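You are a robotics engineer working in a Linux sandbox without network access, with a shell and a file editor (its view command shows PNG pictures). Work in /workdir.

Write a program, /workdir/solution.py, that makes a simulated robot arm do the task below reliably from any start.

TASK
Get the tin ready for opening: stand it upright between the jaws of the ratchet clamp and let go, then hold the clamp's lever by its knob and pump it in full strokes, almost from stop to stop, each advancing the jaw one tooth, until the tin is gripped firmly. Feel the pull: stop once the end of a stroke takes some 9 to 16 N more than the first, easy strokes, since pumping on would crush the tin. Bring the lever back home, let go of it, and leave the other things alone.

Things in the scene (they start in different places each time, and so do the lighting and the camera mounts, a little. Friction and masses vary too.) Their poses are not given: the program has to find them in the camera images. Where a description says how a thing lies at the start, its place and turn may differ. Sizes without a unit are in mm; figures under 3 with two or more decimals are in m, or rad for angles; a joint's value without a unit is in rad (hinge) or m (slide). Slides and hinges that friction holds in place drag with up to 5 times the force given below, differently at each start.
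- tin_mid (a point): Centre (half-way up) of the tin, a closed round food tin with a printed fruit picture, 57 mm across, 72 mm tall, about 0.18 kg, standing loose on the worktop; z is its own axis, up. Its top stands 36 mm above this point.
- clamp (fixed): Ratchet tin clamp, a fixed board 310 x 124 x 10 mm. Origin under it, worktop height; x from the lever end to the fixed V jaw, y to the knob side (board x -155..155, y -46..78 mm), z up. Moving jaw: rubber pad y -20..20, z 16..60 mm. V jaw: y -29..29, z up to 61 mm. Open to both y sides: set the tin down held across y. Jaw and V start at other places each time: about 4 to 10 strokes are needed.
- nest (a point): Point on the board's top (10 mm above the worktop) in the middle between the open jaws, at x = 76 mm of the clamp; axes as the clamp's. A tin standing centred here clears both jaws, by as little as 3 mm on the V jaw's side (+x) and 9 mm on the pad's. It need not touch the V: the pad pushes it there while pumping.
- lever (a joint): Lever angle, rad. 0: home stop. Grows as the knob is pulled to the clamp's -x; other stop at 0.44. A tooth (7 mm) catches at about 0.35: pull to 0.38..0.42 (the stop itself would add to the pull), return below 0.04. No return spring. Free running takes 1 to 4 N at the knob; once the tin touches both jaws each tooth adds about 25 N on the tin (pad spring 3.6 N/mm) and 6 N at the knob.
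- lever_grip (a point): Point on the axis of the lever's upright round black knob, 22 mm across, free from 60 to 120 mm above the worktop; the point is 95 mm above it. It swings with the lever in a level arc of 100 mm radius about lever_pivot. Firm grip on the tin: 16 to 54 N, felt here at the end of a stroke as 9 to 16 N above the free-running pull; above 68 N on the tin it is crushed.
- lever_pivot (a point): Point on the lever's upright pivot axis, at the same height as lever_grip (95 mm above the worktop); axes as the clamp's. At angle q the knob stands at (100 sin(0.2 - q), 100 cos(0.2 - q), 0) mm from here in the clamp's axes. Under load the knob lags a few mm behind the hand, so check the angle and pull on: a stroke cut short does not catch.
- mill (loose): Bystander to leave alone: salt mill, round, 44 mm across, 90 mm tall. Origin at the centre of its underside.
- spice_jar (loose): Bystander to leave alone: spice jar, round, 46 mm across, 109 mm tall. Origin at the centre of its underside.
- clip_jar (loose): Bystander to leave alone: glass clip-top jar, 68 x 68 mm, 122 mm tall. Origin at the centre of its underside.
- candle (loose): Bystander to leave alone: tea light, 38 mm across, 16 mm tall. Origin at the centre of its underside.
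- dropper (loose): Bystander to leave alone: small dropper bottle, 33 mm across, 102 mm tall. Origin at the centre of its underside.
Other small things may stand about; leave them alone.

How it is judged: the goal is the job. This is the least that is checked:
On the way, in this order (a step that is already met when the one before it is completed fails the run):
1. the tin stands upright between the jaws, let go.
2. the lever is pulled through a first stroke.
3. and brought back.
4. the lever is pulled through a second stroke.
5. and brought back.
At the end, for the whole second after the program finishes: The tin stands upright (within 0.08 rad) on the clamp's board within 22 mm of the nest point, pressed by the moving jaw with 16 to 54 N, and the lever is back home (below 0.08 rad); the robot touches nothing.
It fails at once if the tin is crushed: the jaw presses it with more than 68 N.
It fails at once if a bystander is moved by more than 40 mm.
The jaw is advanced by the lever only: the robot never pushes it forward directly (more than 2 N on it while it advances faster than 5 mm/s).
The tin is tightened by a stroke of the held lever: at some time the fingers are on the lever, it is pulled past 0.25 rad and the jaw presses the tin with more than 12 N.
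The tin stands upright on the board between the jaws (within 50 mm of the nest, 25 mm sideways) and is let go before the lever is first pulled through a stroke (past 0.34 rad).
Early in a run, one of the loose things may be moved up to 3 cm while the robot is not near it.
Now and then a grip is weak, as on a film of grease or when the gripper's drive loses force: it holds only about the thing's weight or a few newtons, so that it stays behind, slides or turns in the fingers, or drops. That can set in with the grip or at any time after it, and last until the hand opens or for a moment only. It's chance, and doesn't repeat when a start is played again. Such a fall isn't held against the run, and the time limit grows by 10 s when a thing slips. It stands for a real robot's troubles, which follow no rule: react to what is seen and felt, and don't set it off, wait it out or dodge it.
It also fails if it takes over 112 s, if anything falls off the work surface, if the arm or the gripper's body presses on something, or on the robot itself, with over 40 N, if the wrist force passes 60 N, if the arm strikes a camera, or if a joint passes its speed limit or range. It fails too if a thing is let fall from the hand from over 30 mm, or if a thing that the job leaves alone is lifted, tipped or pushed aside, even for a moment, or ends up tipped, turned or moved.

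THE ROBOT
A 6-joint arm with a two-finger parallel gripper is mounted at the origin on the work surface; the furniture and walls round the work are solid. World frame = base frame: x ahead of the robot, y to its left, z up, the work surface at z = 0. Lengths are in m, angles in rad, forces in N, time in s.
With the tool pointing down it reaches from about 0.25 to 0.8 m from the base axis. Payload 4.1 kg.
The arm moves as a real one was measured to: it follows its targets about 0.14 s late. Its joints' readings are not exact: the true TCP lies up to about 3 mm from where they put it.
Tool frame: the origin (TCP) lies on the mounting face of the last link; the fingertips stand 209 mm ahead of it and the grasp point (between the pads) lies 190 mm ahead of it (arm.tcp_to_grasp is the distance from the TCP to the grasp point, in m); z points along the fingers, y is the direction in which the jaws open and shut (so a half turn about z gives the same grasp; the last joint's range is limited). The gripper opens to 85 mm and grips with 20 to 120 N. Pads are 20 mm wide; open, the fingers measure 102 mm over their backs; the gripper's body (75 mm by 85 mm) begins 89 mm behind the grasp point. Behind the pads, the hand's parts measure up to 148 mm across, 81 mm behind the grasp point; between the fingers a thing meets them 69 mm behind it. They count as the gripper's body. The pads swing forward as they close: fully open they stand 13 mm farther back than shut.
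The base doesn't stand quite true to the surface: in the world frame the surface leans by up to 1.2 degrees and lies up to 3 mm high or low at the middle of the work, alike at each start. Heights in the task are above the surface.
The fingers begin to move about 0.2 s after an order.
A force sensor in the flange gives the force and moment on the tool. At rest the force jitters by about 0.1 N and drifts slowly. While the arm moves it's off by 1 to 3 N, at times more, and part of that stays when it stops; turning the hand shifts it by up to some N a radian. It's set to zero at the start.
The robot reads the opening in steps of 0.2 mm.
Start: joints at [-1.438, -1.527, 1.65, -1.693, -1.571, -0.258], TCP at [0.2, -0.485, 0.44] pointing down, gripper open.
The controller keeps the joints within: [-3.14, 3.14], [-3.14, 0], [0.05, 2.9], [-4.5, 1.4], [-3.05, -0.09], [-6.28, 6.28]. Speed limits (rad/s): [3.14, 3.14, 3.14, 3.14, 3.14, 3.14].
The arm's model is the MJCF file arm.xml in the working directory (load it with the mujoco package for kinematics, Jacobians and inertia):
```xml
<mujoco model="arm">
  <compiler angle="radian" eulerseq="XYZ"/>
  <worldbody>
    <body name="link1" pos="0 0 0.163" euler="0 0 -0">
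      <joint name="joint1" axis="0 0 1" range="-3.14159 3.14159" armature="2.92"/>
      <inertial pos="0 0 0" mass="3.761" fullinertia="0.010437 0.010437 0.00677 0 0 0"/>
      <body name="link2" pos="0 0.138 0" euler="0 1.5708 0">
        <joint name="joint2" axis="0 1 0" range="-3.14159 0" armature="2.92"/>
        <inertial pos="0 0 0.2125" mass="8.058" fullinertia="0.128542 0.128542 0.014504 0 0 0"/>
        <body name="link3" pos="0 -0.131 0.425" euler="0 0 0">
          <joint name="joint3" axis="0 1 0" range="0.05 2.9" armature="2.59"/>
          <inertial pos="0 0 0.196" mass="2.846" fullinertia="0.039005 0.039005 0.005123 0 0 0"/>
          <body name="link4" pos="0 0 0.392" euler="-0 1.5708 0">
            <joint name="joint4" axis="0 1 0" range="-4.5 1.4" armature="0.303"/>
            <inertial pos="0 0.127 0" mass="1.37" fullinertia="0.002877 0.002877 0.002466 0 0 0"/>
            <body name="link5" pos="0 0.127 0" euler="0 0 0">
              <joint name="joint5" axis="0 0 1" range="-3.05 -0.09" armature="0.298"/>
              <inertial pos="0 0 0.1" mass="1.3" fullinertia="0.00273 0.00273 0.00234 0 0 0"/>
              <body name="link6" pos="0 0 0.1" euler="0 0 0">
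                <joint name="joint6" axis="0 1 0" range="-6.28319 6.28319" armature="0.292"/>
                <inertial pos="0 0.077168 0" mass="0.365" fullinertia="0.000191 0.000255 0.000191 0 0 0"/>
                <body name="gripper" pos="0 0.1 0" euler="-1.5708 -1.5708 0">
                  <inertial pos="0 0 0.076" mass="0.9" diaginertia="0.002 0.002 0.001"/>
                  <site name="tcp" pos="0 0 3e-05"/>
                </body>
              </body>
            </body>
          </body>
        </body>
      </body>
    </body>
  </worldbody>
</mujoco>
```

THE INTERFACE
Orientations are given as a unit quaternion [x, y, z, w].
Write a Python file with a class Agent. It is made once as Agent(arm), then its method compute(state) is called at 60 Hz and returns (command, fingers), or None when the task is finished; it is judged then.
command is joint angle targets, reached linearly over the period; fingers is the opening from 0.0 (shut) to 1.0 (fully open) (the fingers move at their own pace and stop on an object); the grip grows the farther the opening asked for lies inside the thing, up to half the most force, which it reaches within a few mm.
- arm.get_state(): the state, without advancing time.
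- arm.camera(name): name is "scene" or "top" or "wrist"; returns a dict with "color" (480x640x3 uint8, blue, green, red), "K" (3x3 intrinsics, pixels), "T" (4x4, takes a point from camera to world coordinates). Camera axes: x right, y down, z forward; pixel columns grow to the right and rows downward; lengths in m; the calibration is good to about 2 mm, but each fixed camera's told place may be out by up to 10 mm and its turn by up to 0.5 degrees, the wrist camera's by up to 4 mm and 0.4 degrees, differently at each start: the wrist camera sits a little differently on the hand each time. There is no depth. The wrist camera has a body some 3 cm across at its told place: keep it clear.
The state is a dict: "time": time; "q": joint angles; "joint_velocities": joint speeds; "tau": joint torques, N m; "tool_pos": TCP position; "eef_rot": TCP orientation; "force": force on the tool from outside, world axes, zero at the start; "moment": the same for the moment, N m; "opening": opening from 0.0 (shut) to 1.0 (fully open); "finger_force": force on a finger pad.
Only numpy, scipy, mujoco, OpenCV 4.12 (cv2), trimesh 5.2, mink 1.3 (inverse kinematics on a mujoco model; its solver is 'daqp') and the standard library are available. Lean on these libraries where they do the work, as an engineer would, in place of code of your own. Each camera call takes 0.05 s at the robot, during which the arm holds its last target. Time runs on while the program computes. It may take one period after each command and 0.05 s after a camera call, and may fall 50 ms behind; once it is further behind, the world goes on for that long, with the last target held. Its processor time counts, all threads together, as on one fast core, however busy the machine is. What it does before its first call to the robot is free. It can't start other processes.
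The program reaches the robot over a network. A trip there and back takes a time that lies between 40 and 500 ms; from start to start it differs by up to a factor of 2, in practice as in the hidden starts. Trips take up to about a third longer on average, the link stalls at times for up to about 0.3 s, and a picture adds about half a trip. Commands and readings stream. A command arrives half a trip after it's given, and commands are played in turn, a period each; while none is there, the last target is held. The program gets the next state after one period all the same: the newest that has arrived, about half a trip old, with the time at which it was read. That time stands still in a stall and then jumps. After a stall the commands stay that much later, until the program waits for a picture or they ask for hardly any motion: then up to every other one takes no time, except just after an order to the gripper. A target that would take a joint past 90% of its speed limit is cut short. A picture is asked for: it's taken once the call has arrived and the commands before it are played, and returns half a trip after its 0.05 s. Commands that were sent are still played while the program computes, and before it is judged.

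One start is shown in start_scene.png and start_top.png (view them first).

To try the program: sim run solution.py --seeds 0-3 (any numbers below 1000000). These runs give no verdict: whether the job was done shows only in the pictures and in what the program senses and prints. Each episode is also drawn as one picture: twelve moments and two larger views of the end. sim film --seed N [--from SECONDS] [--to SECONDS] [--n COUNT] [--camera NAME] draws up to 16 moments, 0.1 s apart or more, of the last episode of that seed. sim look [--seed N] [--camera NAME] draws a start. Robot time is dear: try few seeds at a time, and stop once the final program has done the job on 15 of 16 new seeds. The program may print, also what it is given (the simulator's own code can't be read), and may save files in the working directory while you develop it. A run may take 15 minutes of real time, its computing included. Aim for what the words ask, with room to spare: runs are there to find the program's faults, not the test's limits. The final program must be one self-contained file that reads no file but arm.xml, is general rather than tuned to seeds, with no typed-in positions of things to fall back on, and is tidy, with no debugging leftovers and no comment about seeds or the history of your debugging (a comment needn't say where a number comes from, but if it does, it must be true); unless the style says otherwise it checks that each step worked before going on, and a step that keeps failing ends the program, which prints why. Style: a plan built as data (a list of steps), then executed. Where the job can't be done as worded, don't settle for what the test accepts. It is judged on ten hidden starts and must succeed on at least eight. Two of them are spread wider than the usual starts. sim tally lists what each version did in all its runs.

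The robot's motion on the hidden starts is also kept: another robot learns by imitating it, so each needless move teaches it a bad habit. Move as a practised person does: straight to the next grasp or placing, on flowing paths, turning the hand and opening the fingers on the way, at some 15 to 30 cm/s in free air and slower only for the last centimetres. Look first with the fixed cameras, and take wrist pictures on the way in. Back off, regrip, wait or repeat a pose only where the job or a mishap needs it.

View /workdir/start_scene.png

View /workdir/start_top.png

```bash
cd /workdir; ls -la; sim --help; sim run --help; sim look --help; sim film --help; nproc; python3 -V
```

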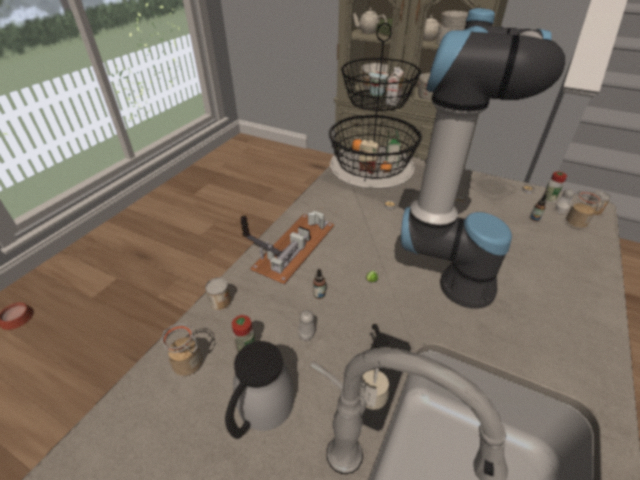

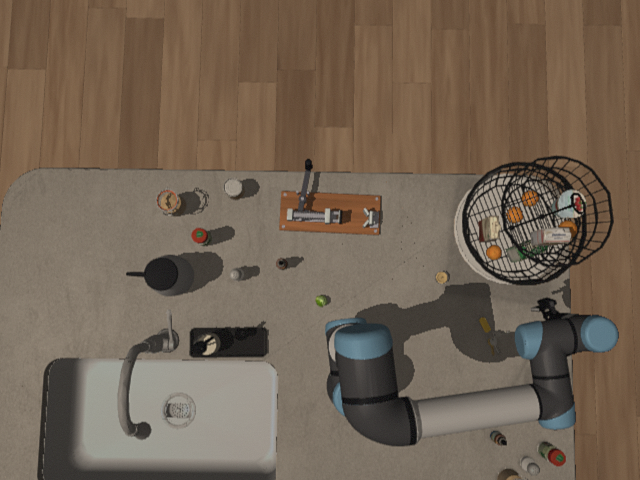

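```text
total 888
drwxr-xr-x  3 agent agent   4096 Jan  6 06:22 .
drwxr-xr-x 23 root  root    4096 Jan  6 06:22 ..
-rw-r--r--  1 agent agent   1907 Jan  1  1970 arm.xml
drwxr-xr-x  2 agent agent   4096 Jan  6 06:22 pics
-rw-r--r--  1 agent agent 458411 Jan  1  1970 start_scene.png
-rw-r--r--  1 agent agent 430325 Jan  1  1970 start_top.png
usage: sim [-h] {run,look,film,tally} ...

positional arguments:
  {run,look,film,tally}

options:
  -h, --help            show this help message and exit
usage: sim run [-h] [--seeds SEEDS] [--film] program

positional arguments:
  program

options:
  -h, --help     show this help message and exit
  --seeds SEEDS
  --film
usage: sim look [-h] [--seed SEED] [--camera CAMERA]

options:
  -h, --help       show this help message and exit
  --seed SEED
  --camera CAMERA
usage: sim film [-h] [--seed SEED] [--from START] [--to STOP] [--n N]
                [--camera CAMERA]

options:
  -h, --help       show this help message and exit
  --seed SEED
  --from START
  --to STOP
  --n N
  --camera CAMERA
4
Python 3.13.15
```

```bash
cd /workdir; ls pics; for s in 0 1 2 3; do sim look --seed $s --camera top; done; sim look --seed 0 --camera wrist; sim look --seed 0; ls -la pics; sim tally
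```

```text
picture: /workdir/pics/look_1.png
picture: /workdir/pics/look_2.png
picture: /workdir/pics/look_3.png
picture: /workdir/pics/look_4.png
picture: /workdir/pics/look_5.png
picture: /workdir/pics/look_6.png
total 2684
drwxr-xr-x 2 agent agent   4096 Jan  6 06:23 .
drwxr-xr-x 3 agent agent   4096 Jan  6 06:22 ..
-rw-r--r-- 1 agent agent 432332 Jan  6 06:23 look_1.png
-rw-r--r-- 1 agent agent 432597 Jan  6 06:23 look_2.png
-rw-r--r-- 1 agent agent 435582 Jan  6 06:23 look_3.png
-rw-r--r-- 1 agent agent 434094 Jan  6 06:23 look_4.png
-rw-r--r-- 1 agent agent 539004 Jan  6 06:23 look_5.png
-rw-r--r-- 1 agent agent 457364 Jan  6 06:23 look_6.png
no runs yet
```

```bash
cd /workdir; python3 -c "
import cv2,numpy as np
im=[cv2.imread(f'pics/look_{i}.png') for i in range(1,7)]
print([i.shape for i in im])
cv2.imwrite('m.png',np.vstack([np.hstack(im[0:2]),np.hstack(im[2:4]),np.hstack(im[4:6])]))"
```

View /workdir/m.png

```text
[(480, 640, 3), (480, 640, 3), (480, 640, 3), (480, 640, 3), (480, 640, 3), (480, 640, 3)]
```

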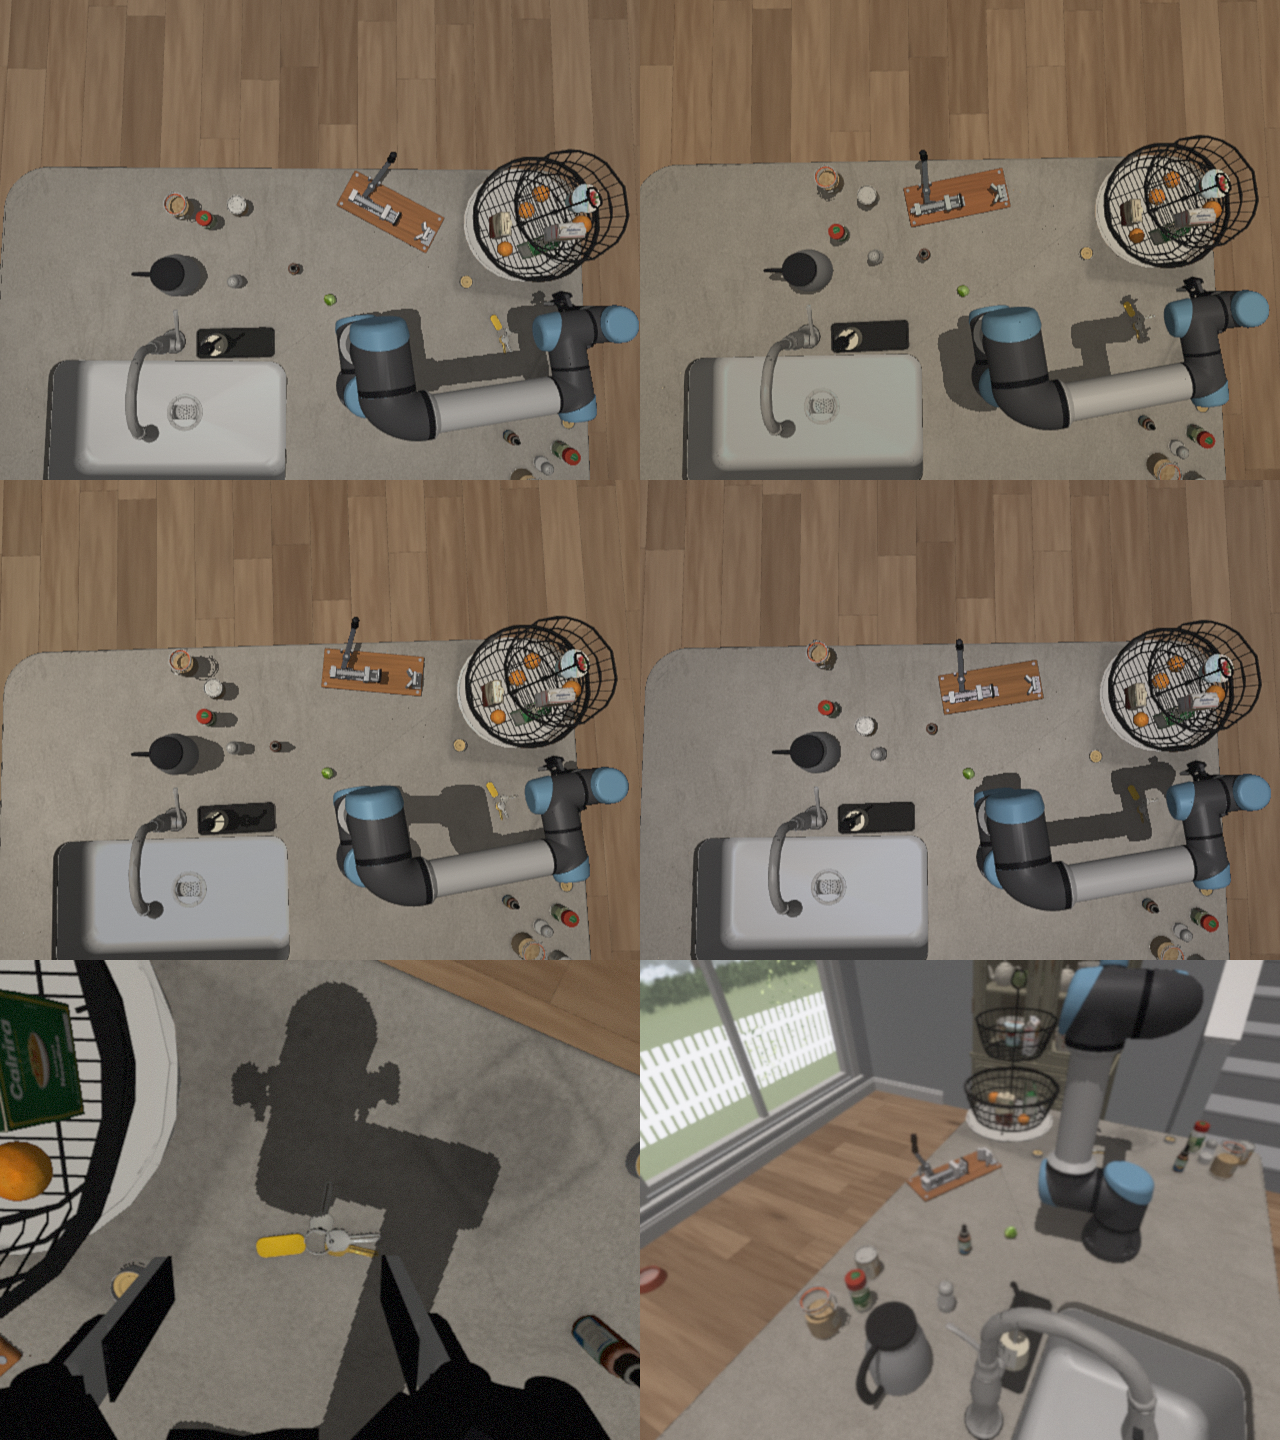

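```bash
cd /workdir; mkdir -p data; cat > probe.py <<'E'
import numpy as np, pickle, time, glob
class Agent:
    def __init__(s, arm): s.arm=arm
    def compute(s, st):
        d={'st':st}
        for n in ('top','scene','wrist'):
            t=s.arm.get_state()['time']
            d[n]=s.arm.camera(n)
            print(n, t, s.arm.get_state()['time'])
        k=len(glob.glob('data/p_*.pkl'))
        pickle.dump(d,open(f'data/p_{time.time():.3f}.pkl','wb'))
        if k==0:
            np.set_printoptions(precision=4,suppress=True)
            print(st); print([a for a in dir(s.arm) if a[0]!='_'], s.arm.tcp_to_grasp)
            for n in ('top','scene','wrist'): print(d[n]['K'],d[n]['T'])
        return None
E
time sim run probe.py --seeds 0-1; ls data
```

```text
seed 0: ran (2.26 s)
  peaks (forces smoothed over 0.04 s; joint_speed as a share of its limit): {'wrist_N': 0.03, 'joint_speed': 0.0}
  printed:
    top 0.0 0.2333
    scene 0.2333 0.575
    wrist 0.575 0.8583
seed 1: ran (2.19 s)
  peaks (forces smoothed over 0.04 s; joint_speed as a share of its limit): {'wrist_N': 0.03, 'joint_speed': 0.0}
  printed:
    top 0.0 0.2
    scene 0.2 0.5167
    wrist 0.5167 0.8083
    {'time': 0.0, 'q': array([-1.4381, -1.5271,  1.6496, -1.6932, -1.5708, -0.2581]), 'joint_velocities': array([ 0.0003,  0.0001, -0.0007,  0.0001,  0.001 ,  0.0006]), 'tau': array([ -0.3041, -25.091 , -22.9197,  -2.5181,  -0.0007,   0.0187]), 'tool_pos': array([ 0.2   , -0.4854,  0.4397]), 'eef_rot': array([ 0.8309, -0.5564, -0.    , -0.    ]), 'force': array([0., 0., 0.]), 'moment': array([0.0096, 0.0064, 0.0036]), 'finger_force': 0.0, 'opening': 1.0001053864168619}
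    ['MotionError', 'camera', 'get_state', 'tcp_to_grasp'] 0.1897
    [[594.317    0.     322.4264]
     [  0.     594.317  233.0607]
     [  0.       0.       1.    ]] [[-0.0191 -0.9947  0.1008  0.2352]
     [-0.9998  0.0189 -0.0033  0.1136]
     [ 0.0014 -0.1009 -0.9949  1.793 ]
     [ 0.      0.      0.      1.    ]]
    [[390.23     0.     316.9998]
     [  0.     390.23   235.0334]
     [  0.       0.       1.    ]] [[-0.868  -0.3097  0.3881  0.0285]
     [-0.4962  0.5702 -0.6548  0.8458]
     [-0.0185 -0.7609 -0.6486  0.7951]
     [ 0.      0.      0.      1.    ]]
    [[458.7186   0.     312.7144]
     [  0.     458.7186 238.1601]
     [  0.       0.       1.    ]] [[-0.9242 -0.3688 -0.0996  0.2143]
     [-0.382   0.8918  0.2426 -0.5648]
     [-0.0006  0.2623 -0.965   0.4192]
     [ 0.      0.      0.      1.    ]]
2 run
p_1799216645.939.pkl
p_1799216646.453.pkl

real	0m16.249s
user	0m0.053s
sys	0m0.017s
```

```bash
cd /workdir; sim run probe.py --seeds 2-15 | grep -E "seed|wrist 0"; ls data pics; cat > v.py <<'E'
import glob,pickle,cv2,numpy as np
def load(): return [pickle.load(open(f,'rb')) for f in sorted(glob.glob('data/p_*.pkl'))]
def ortho(c,z,x0=0.1,x1=0.7,y0=-0.4,y1=0.7,res=0.001):
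    xs=np.arange(x1,x0,-res); ys=np.arange(y1,y0,-res)
    Y,X=np.meshgrid(ys,xs); P=np.stack([X,Y,np.full_like(X,z)],-1)
    Q=(P-c['T'][:3,3])@c['T'][:3,:3]; U=Q@c['K'].T; U=(U[...,:2]/U[...,2:]).astype('f4')
    return cv2.remap(c['color'],U[...,0],U[...,1],cv2.INTER_CUBIC)
if __name__=='__main__':
    D=load()
    im=[cv2.resize(d['top']['color'][130:320,130:480],None,fx=1.4,fy=1.4,interpolation=cv2.INTER_CUBIC) for d in D]
    cv2.imwrite('m.png',np.vstack([np.hstack(im[i:i+4]) for i in range(0,16,4)]))
    im=[cv2.resize(d['scene']['color'][150:400,130:430],None,fx=1.5,fy=1.5,interpolation=cv2.INTER_CUBIC) for d in D]
    cv2.imwrite('m2.png',np.vstack([np.hstack(im[i:i+4]) for i in range(0,16,4)]))
E
python3 v.py
```

View /workdir/m.png

View /workdir/m2.png

```text
seed 2: ran (2.07 s)
    wrist 0.45 0.7083
seed 3: ran (2.16 s)
    wrist 0.5 0.775
seed 4: ran (2.25 s)
    wrist 0.5417 0.8583
seed 5: ran (2.13 s)
    wrist 0.475 0.7417
seed 6: ran (2.01 s)
    wrist 0.4083 0.6417
seed 7: ran (2.4 s)
    wrist 0.625 1.0
seed 8: ran (2.07 s)
    wrist 0.4583 0.7
seed 9: ran (2.28 s)
    wrist 0.5583 0.9
seed 10: ran (2.04 s)
    wrist 0.425 0.675
seed 11: ran (2.25 s)
    wrist 0.5417 0.8667
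seed 12: ran (2.23 s)
    wrist 0.525 0.8417
seed 13: ran (2.26 s)
    wrist 0.55 0.875
seed 14: ran (2.28 s)
    wrist 0.5667 0.8917
seed 15: ran (2.03 s)
    wrist 0.4333 0.6667
data:
p_1799216645.939.pkl
p_1799216646.453.pkl
p_1799216682.766.pkl
p_1799216683.411.pkl
p_1799216687.416.pkl
p_1799216688.401.pkl
p_1799216704.987.pkl
p_1799216708.094.pkl
p_1799216710.356.pkl
p_1799216711.892.pkl
p_1799216727.563.pkl
p_1799216731.951.pkl
p_1799216734.155.pkl
p_1799216735.671.pkl
p_1799216745.098.pkl
p_1799216752.605.pkl

pics:
look_1.png
look_2.png
look_3.png
look_4.png
look_5.png
look_6.png
```

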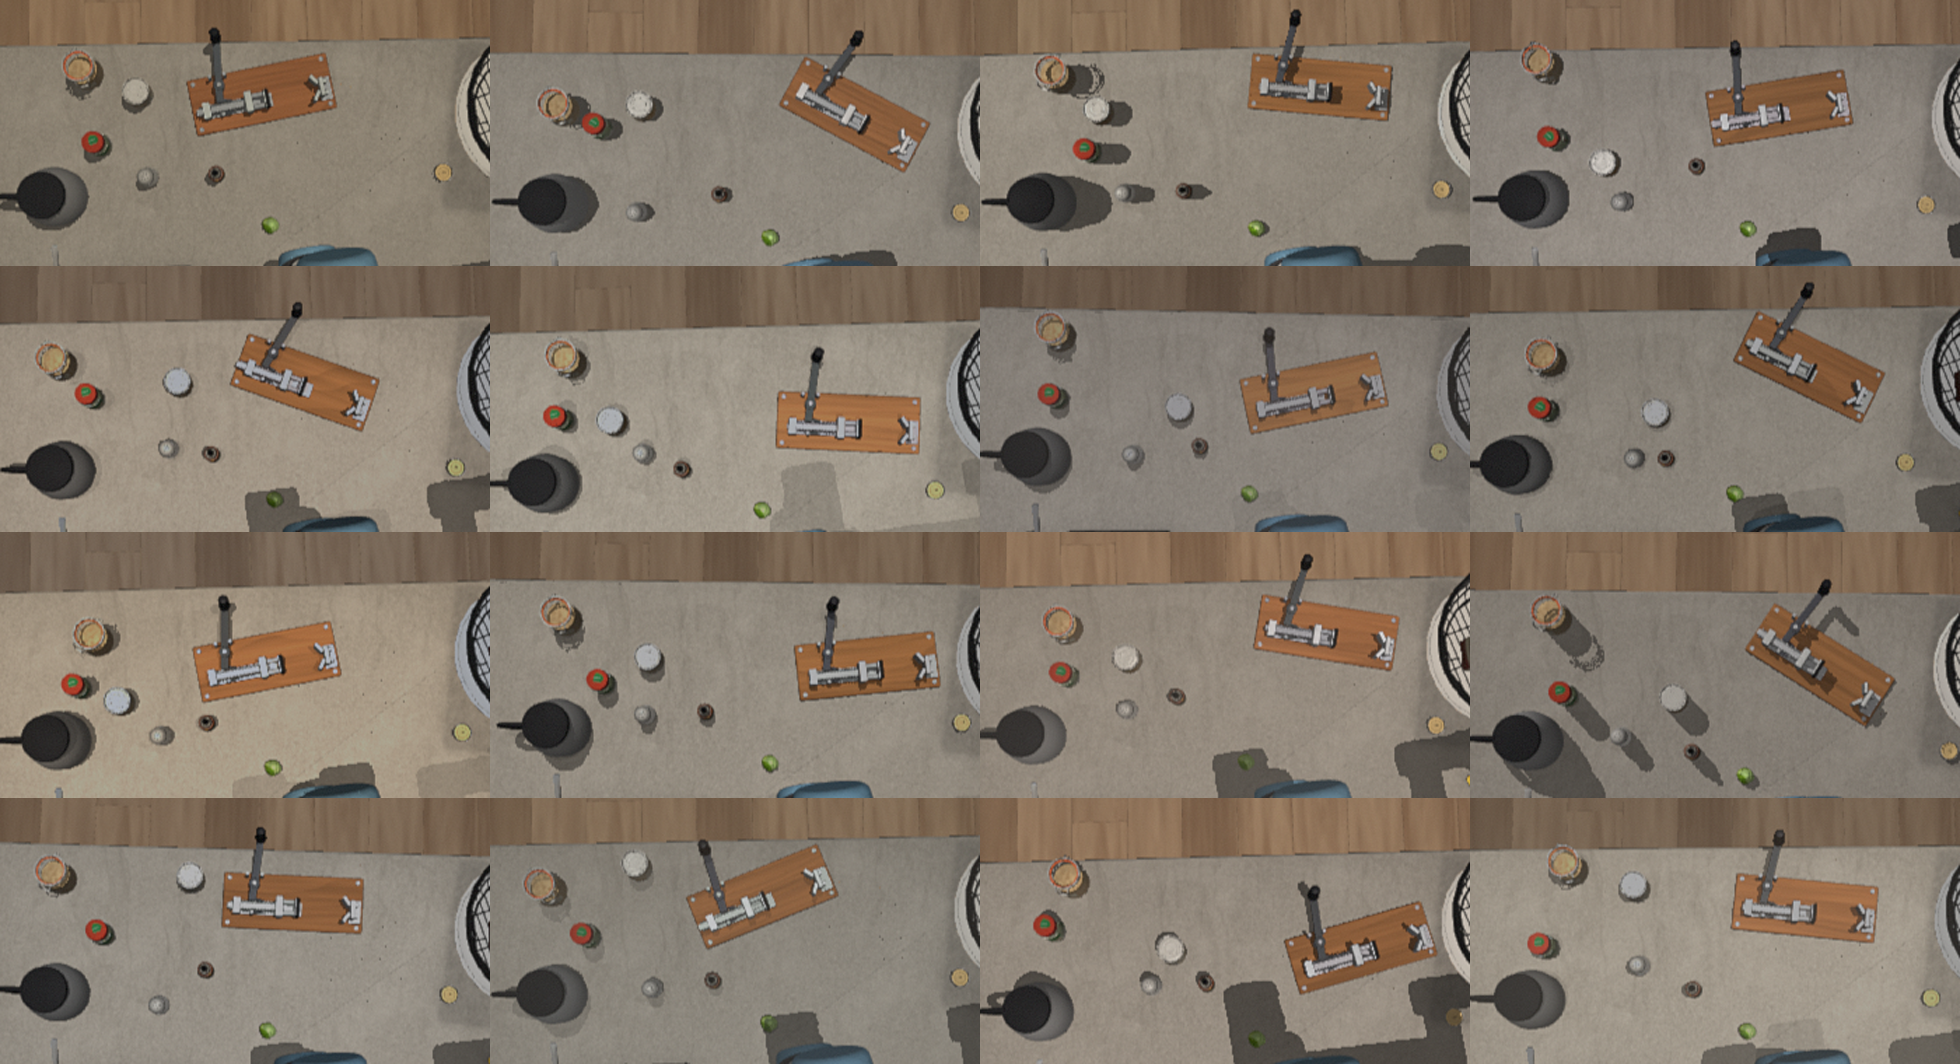

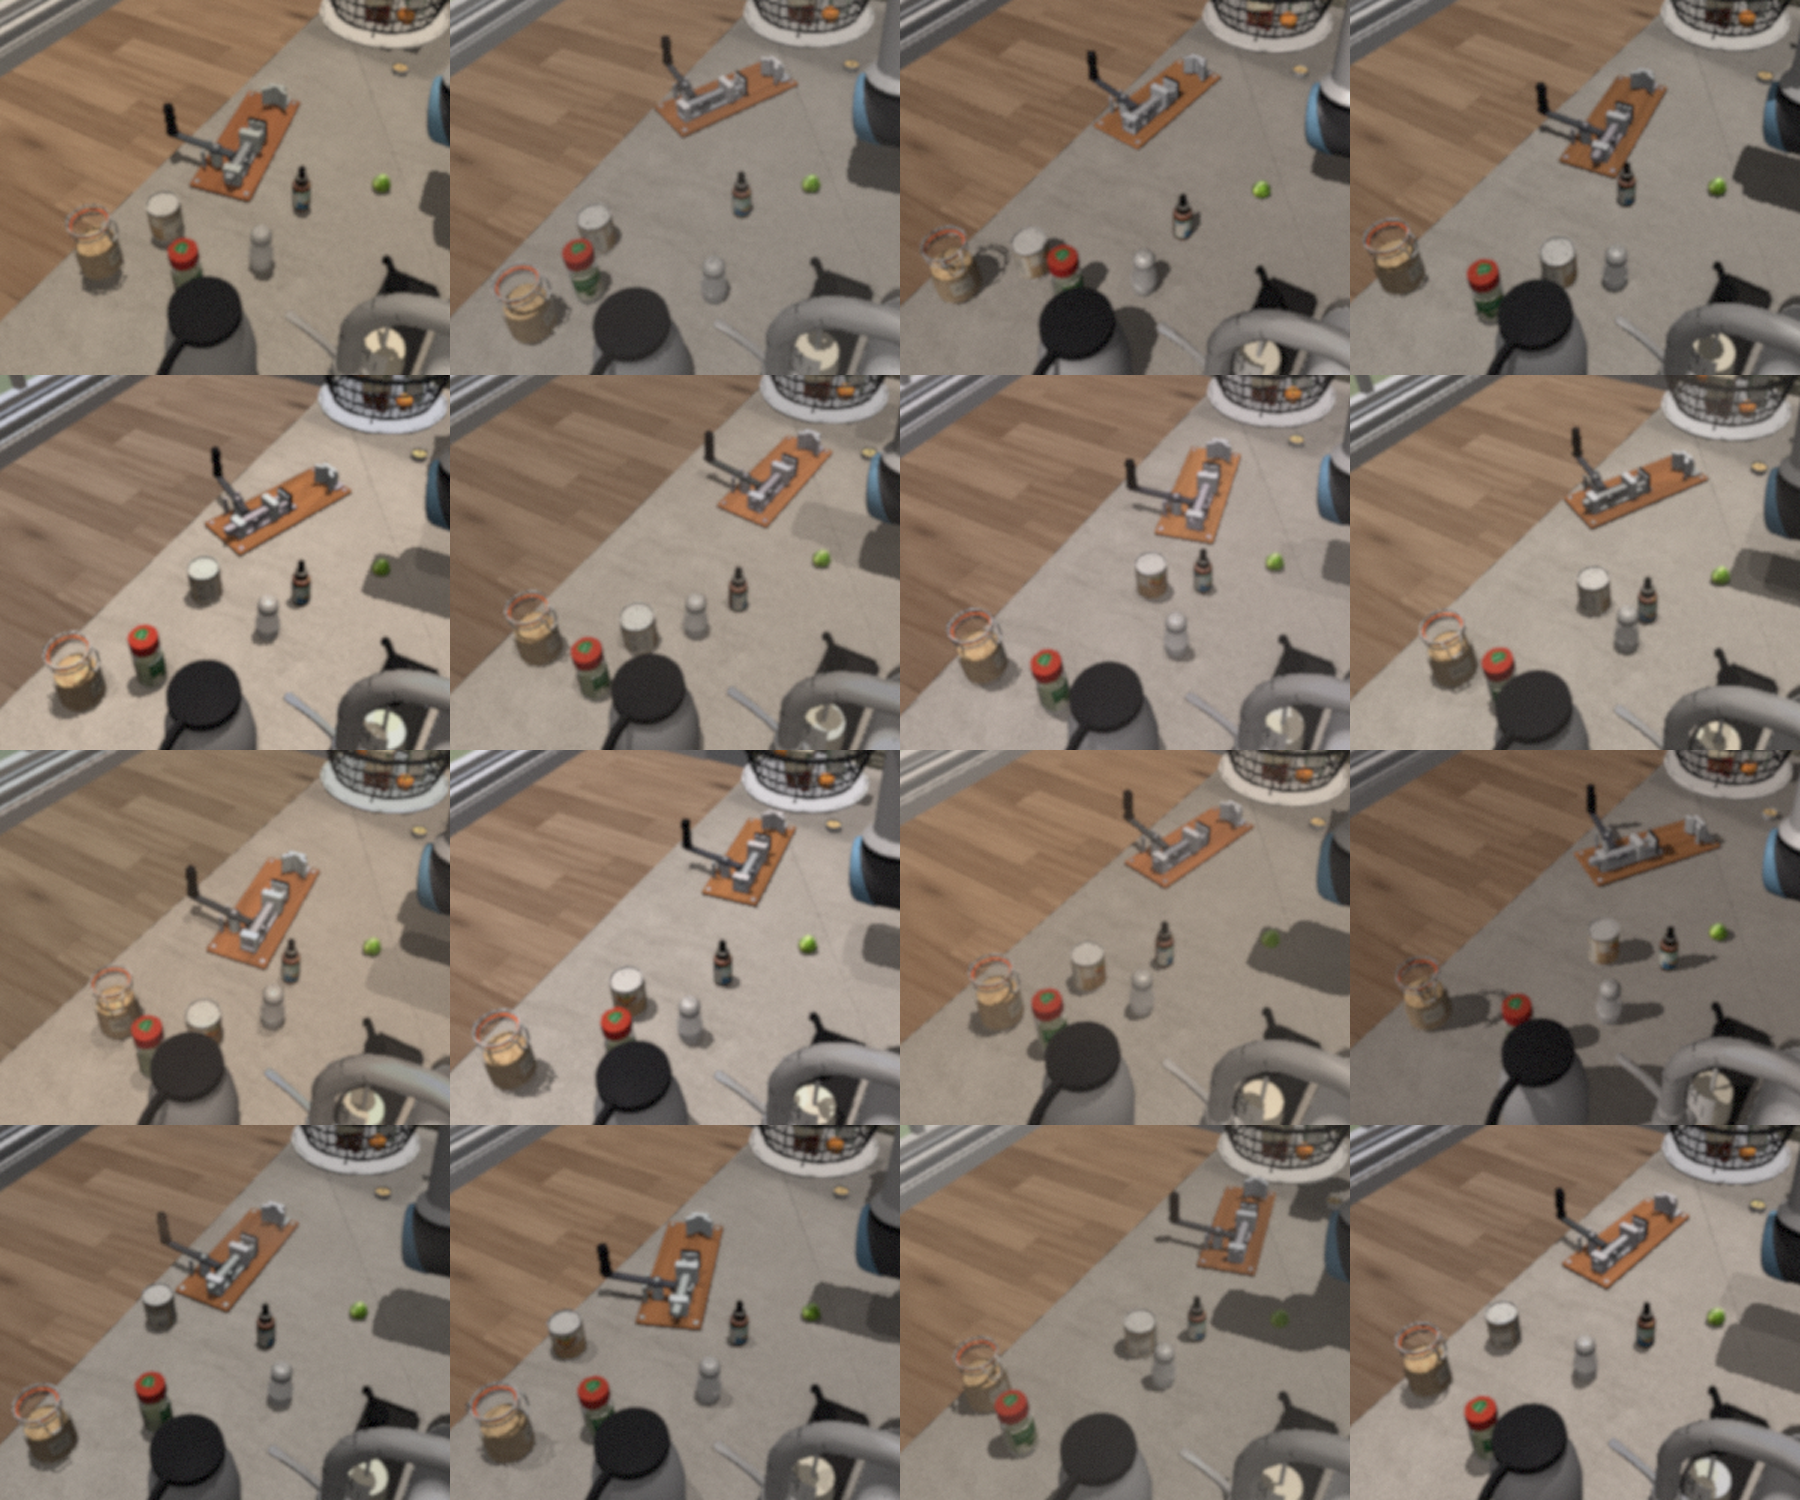

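```bash
cd /workdir; cat > a.py <<'E'
from v import *
from scipy.spatial.transform import Rotation as R
np.set_printoptions(precision=4,suppress=True,linewidth=150)
D=load()
for d in D[:8]:
    st=d['st'];H=np.eye(4);H[:3,:3]=R.from_quat(st['eef_rot']).as_matrix();H[:3,3]=st['tool_pos']
    X=np.linalg.inv(H)@d['wrist']['T']
    print(X[:3,3],R.from_matrix(X[:3,:3]).as_euler('xyz',degrees=True),d['wrist']['K'][[0,0,1],[0,2,2]],d['top']['T'][:3,3],d['top']['K'][0,0])
im=[cv2.resize(d['wrist']['color'][270:480,40:560],None,fx=1.2,fy=1.2) for d in D[:12]]
cv2.imwrite('m.png',np.vstack([np.hstack(im[i:i+3]) for i in range(0,12,3)]))
d=D[0]
a=cv2.resize(d['top']['color'][110:350,400:640],None,fx=4,fy=4,interpolation=cv2.INTER_CUBIC)
b=cv2.resize(d['scene']['color'][0:240,270:510],None,fx=4,fy=4,interpolation=cv2.INTER_CUBIC)
cv2.imwrite('m2.png',np.hstack([a,b]))
E
python3 a.py
```

View /workdir/m.png

View /workdir/m2.png

```text
[0.0788 0.017  0.0204] [-15.1993  -0.0331  89.9337] [458.7186 312.7144 238.1601] [0.2352 0.1136 1.793 ] 594.3169557322473
[0.0788 0.017  0.0204] [-15.1987  -0.0329  89.9351] [458.7186 312.7144 238.1601] [0.2402 0.1228 1.8007] 594.3169557322473
[0.0788 0.017  0.0204] [-15.1985  -0.0336  89.9337] [458.7186 312.7144 238.1601] [0.2244 0.1042 1.8262] 594.3169557322473
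[0.0788 0.017  0.0204] [-15.1988  -0.0322  89.9344] [458.7186 312.7144 238.1601] [0.2393 0.104  1.8205] 594.3169557322473
[0.0789 0.017  0.0205] [-15.2002  -0.0326  89.9351] [458.7186 312.7144 238.1601] [0.2134 0.1107 1.8187] 594.3169557322473
[0.0788 0.017  0.0204] [-15.198   -0.0327  89.9343] [458.7186 312.7144 238.1601] [0.2383 0.1112 1.7879] 594.3169557322473
[0.0788 0.017  0.0205] [-15.1991  -0.0337  89.933 ] [458.7186 312.7144 238.1601] [0.2194 0.093  1.8226] 594.3169557322473
[0.0788 0.017  0.0205] [-15.1993  -0.0331  89.9344] [458.7186 312.7144 238.1601] [0.2355 0.1204 1.7908] 594.3169557322473
```

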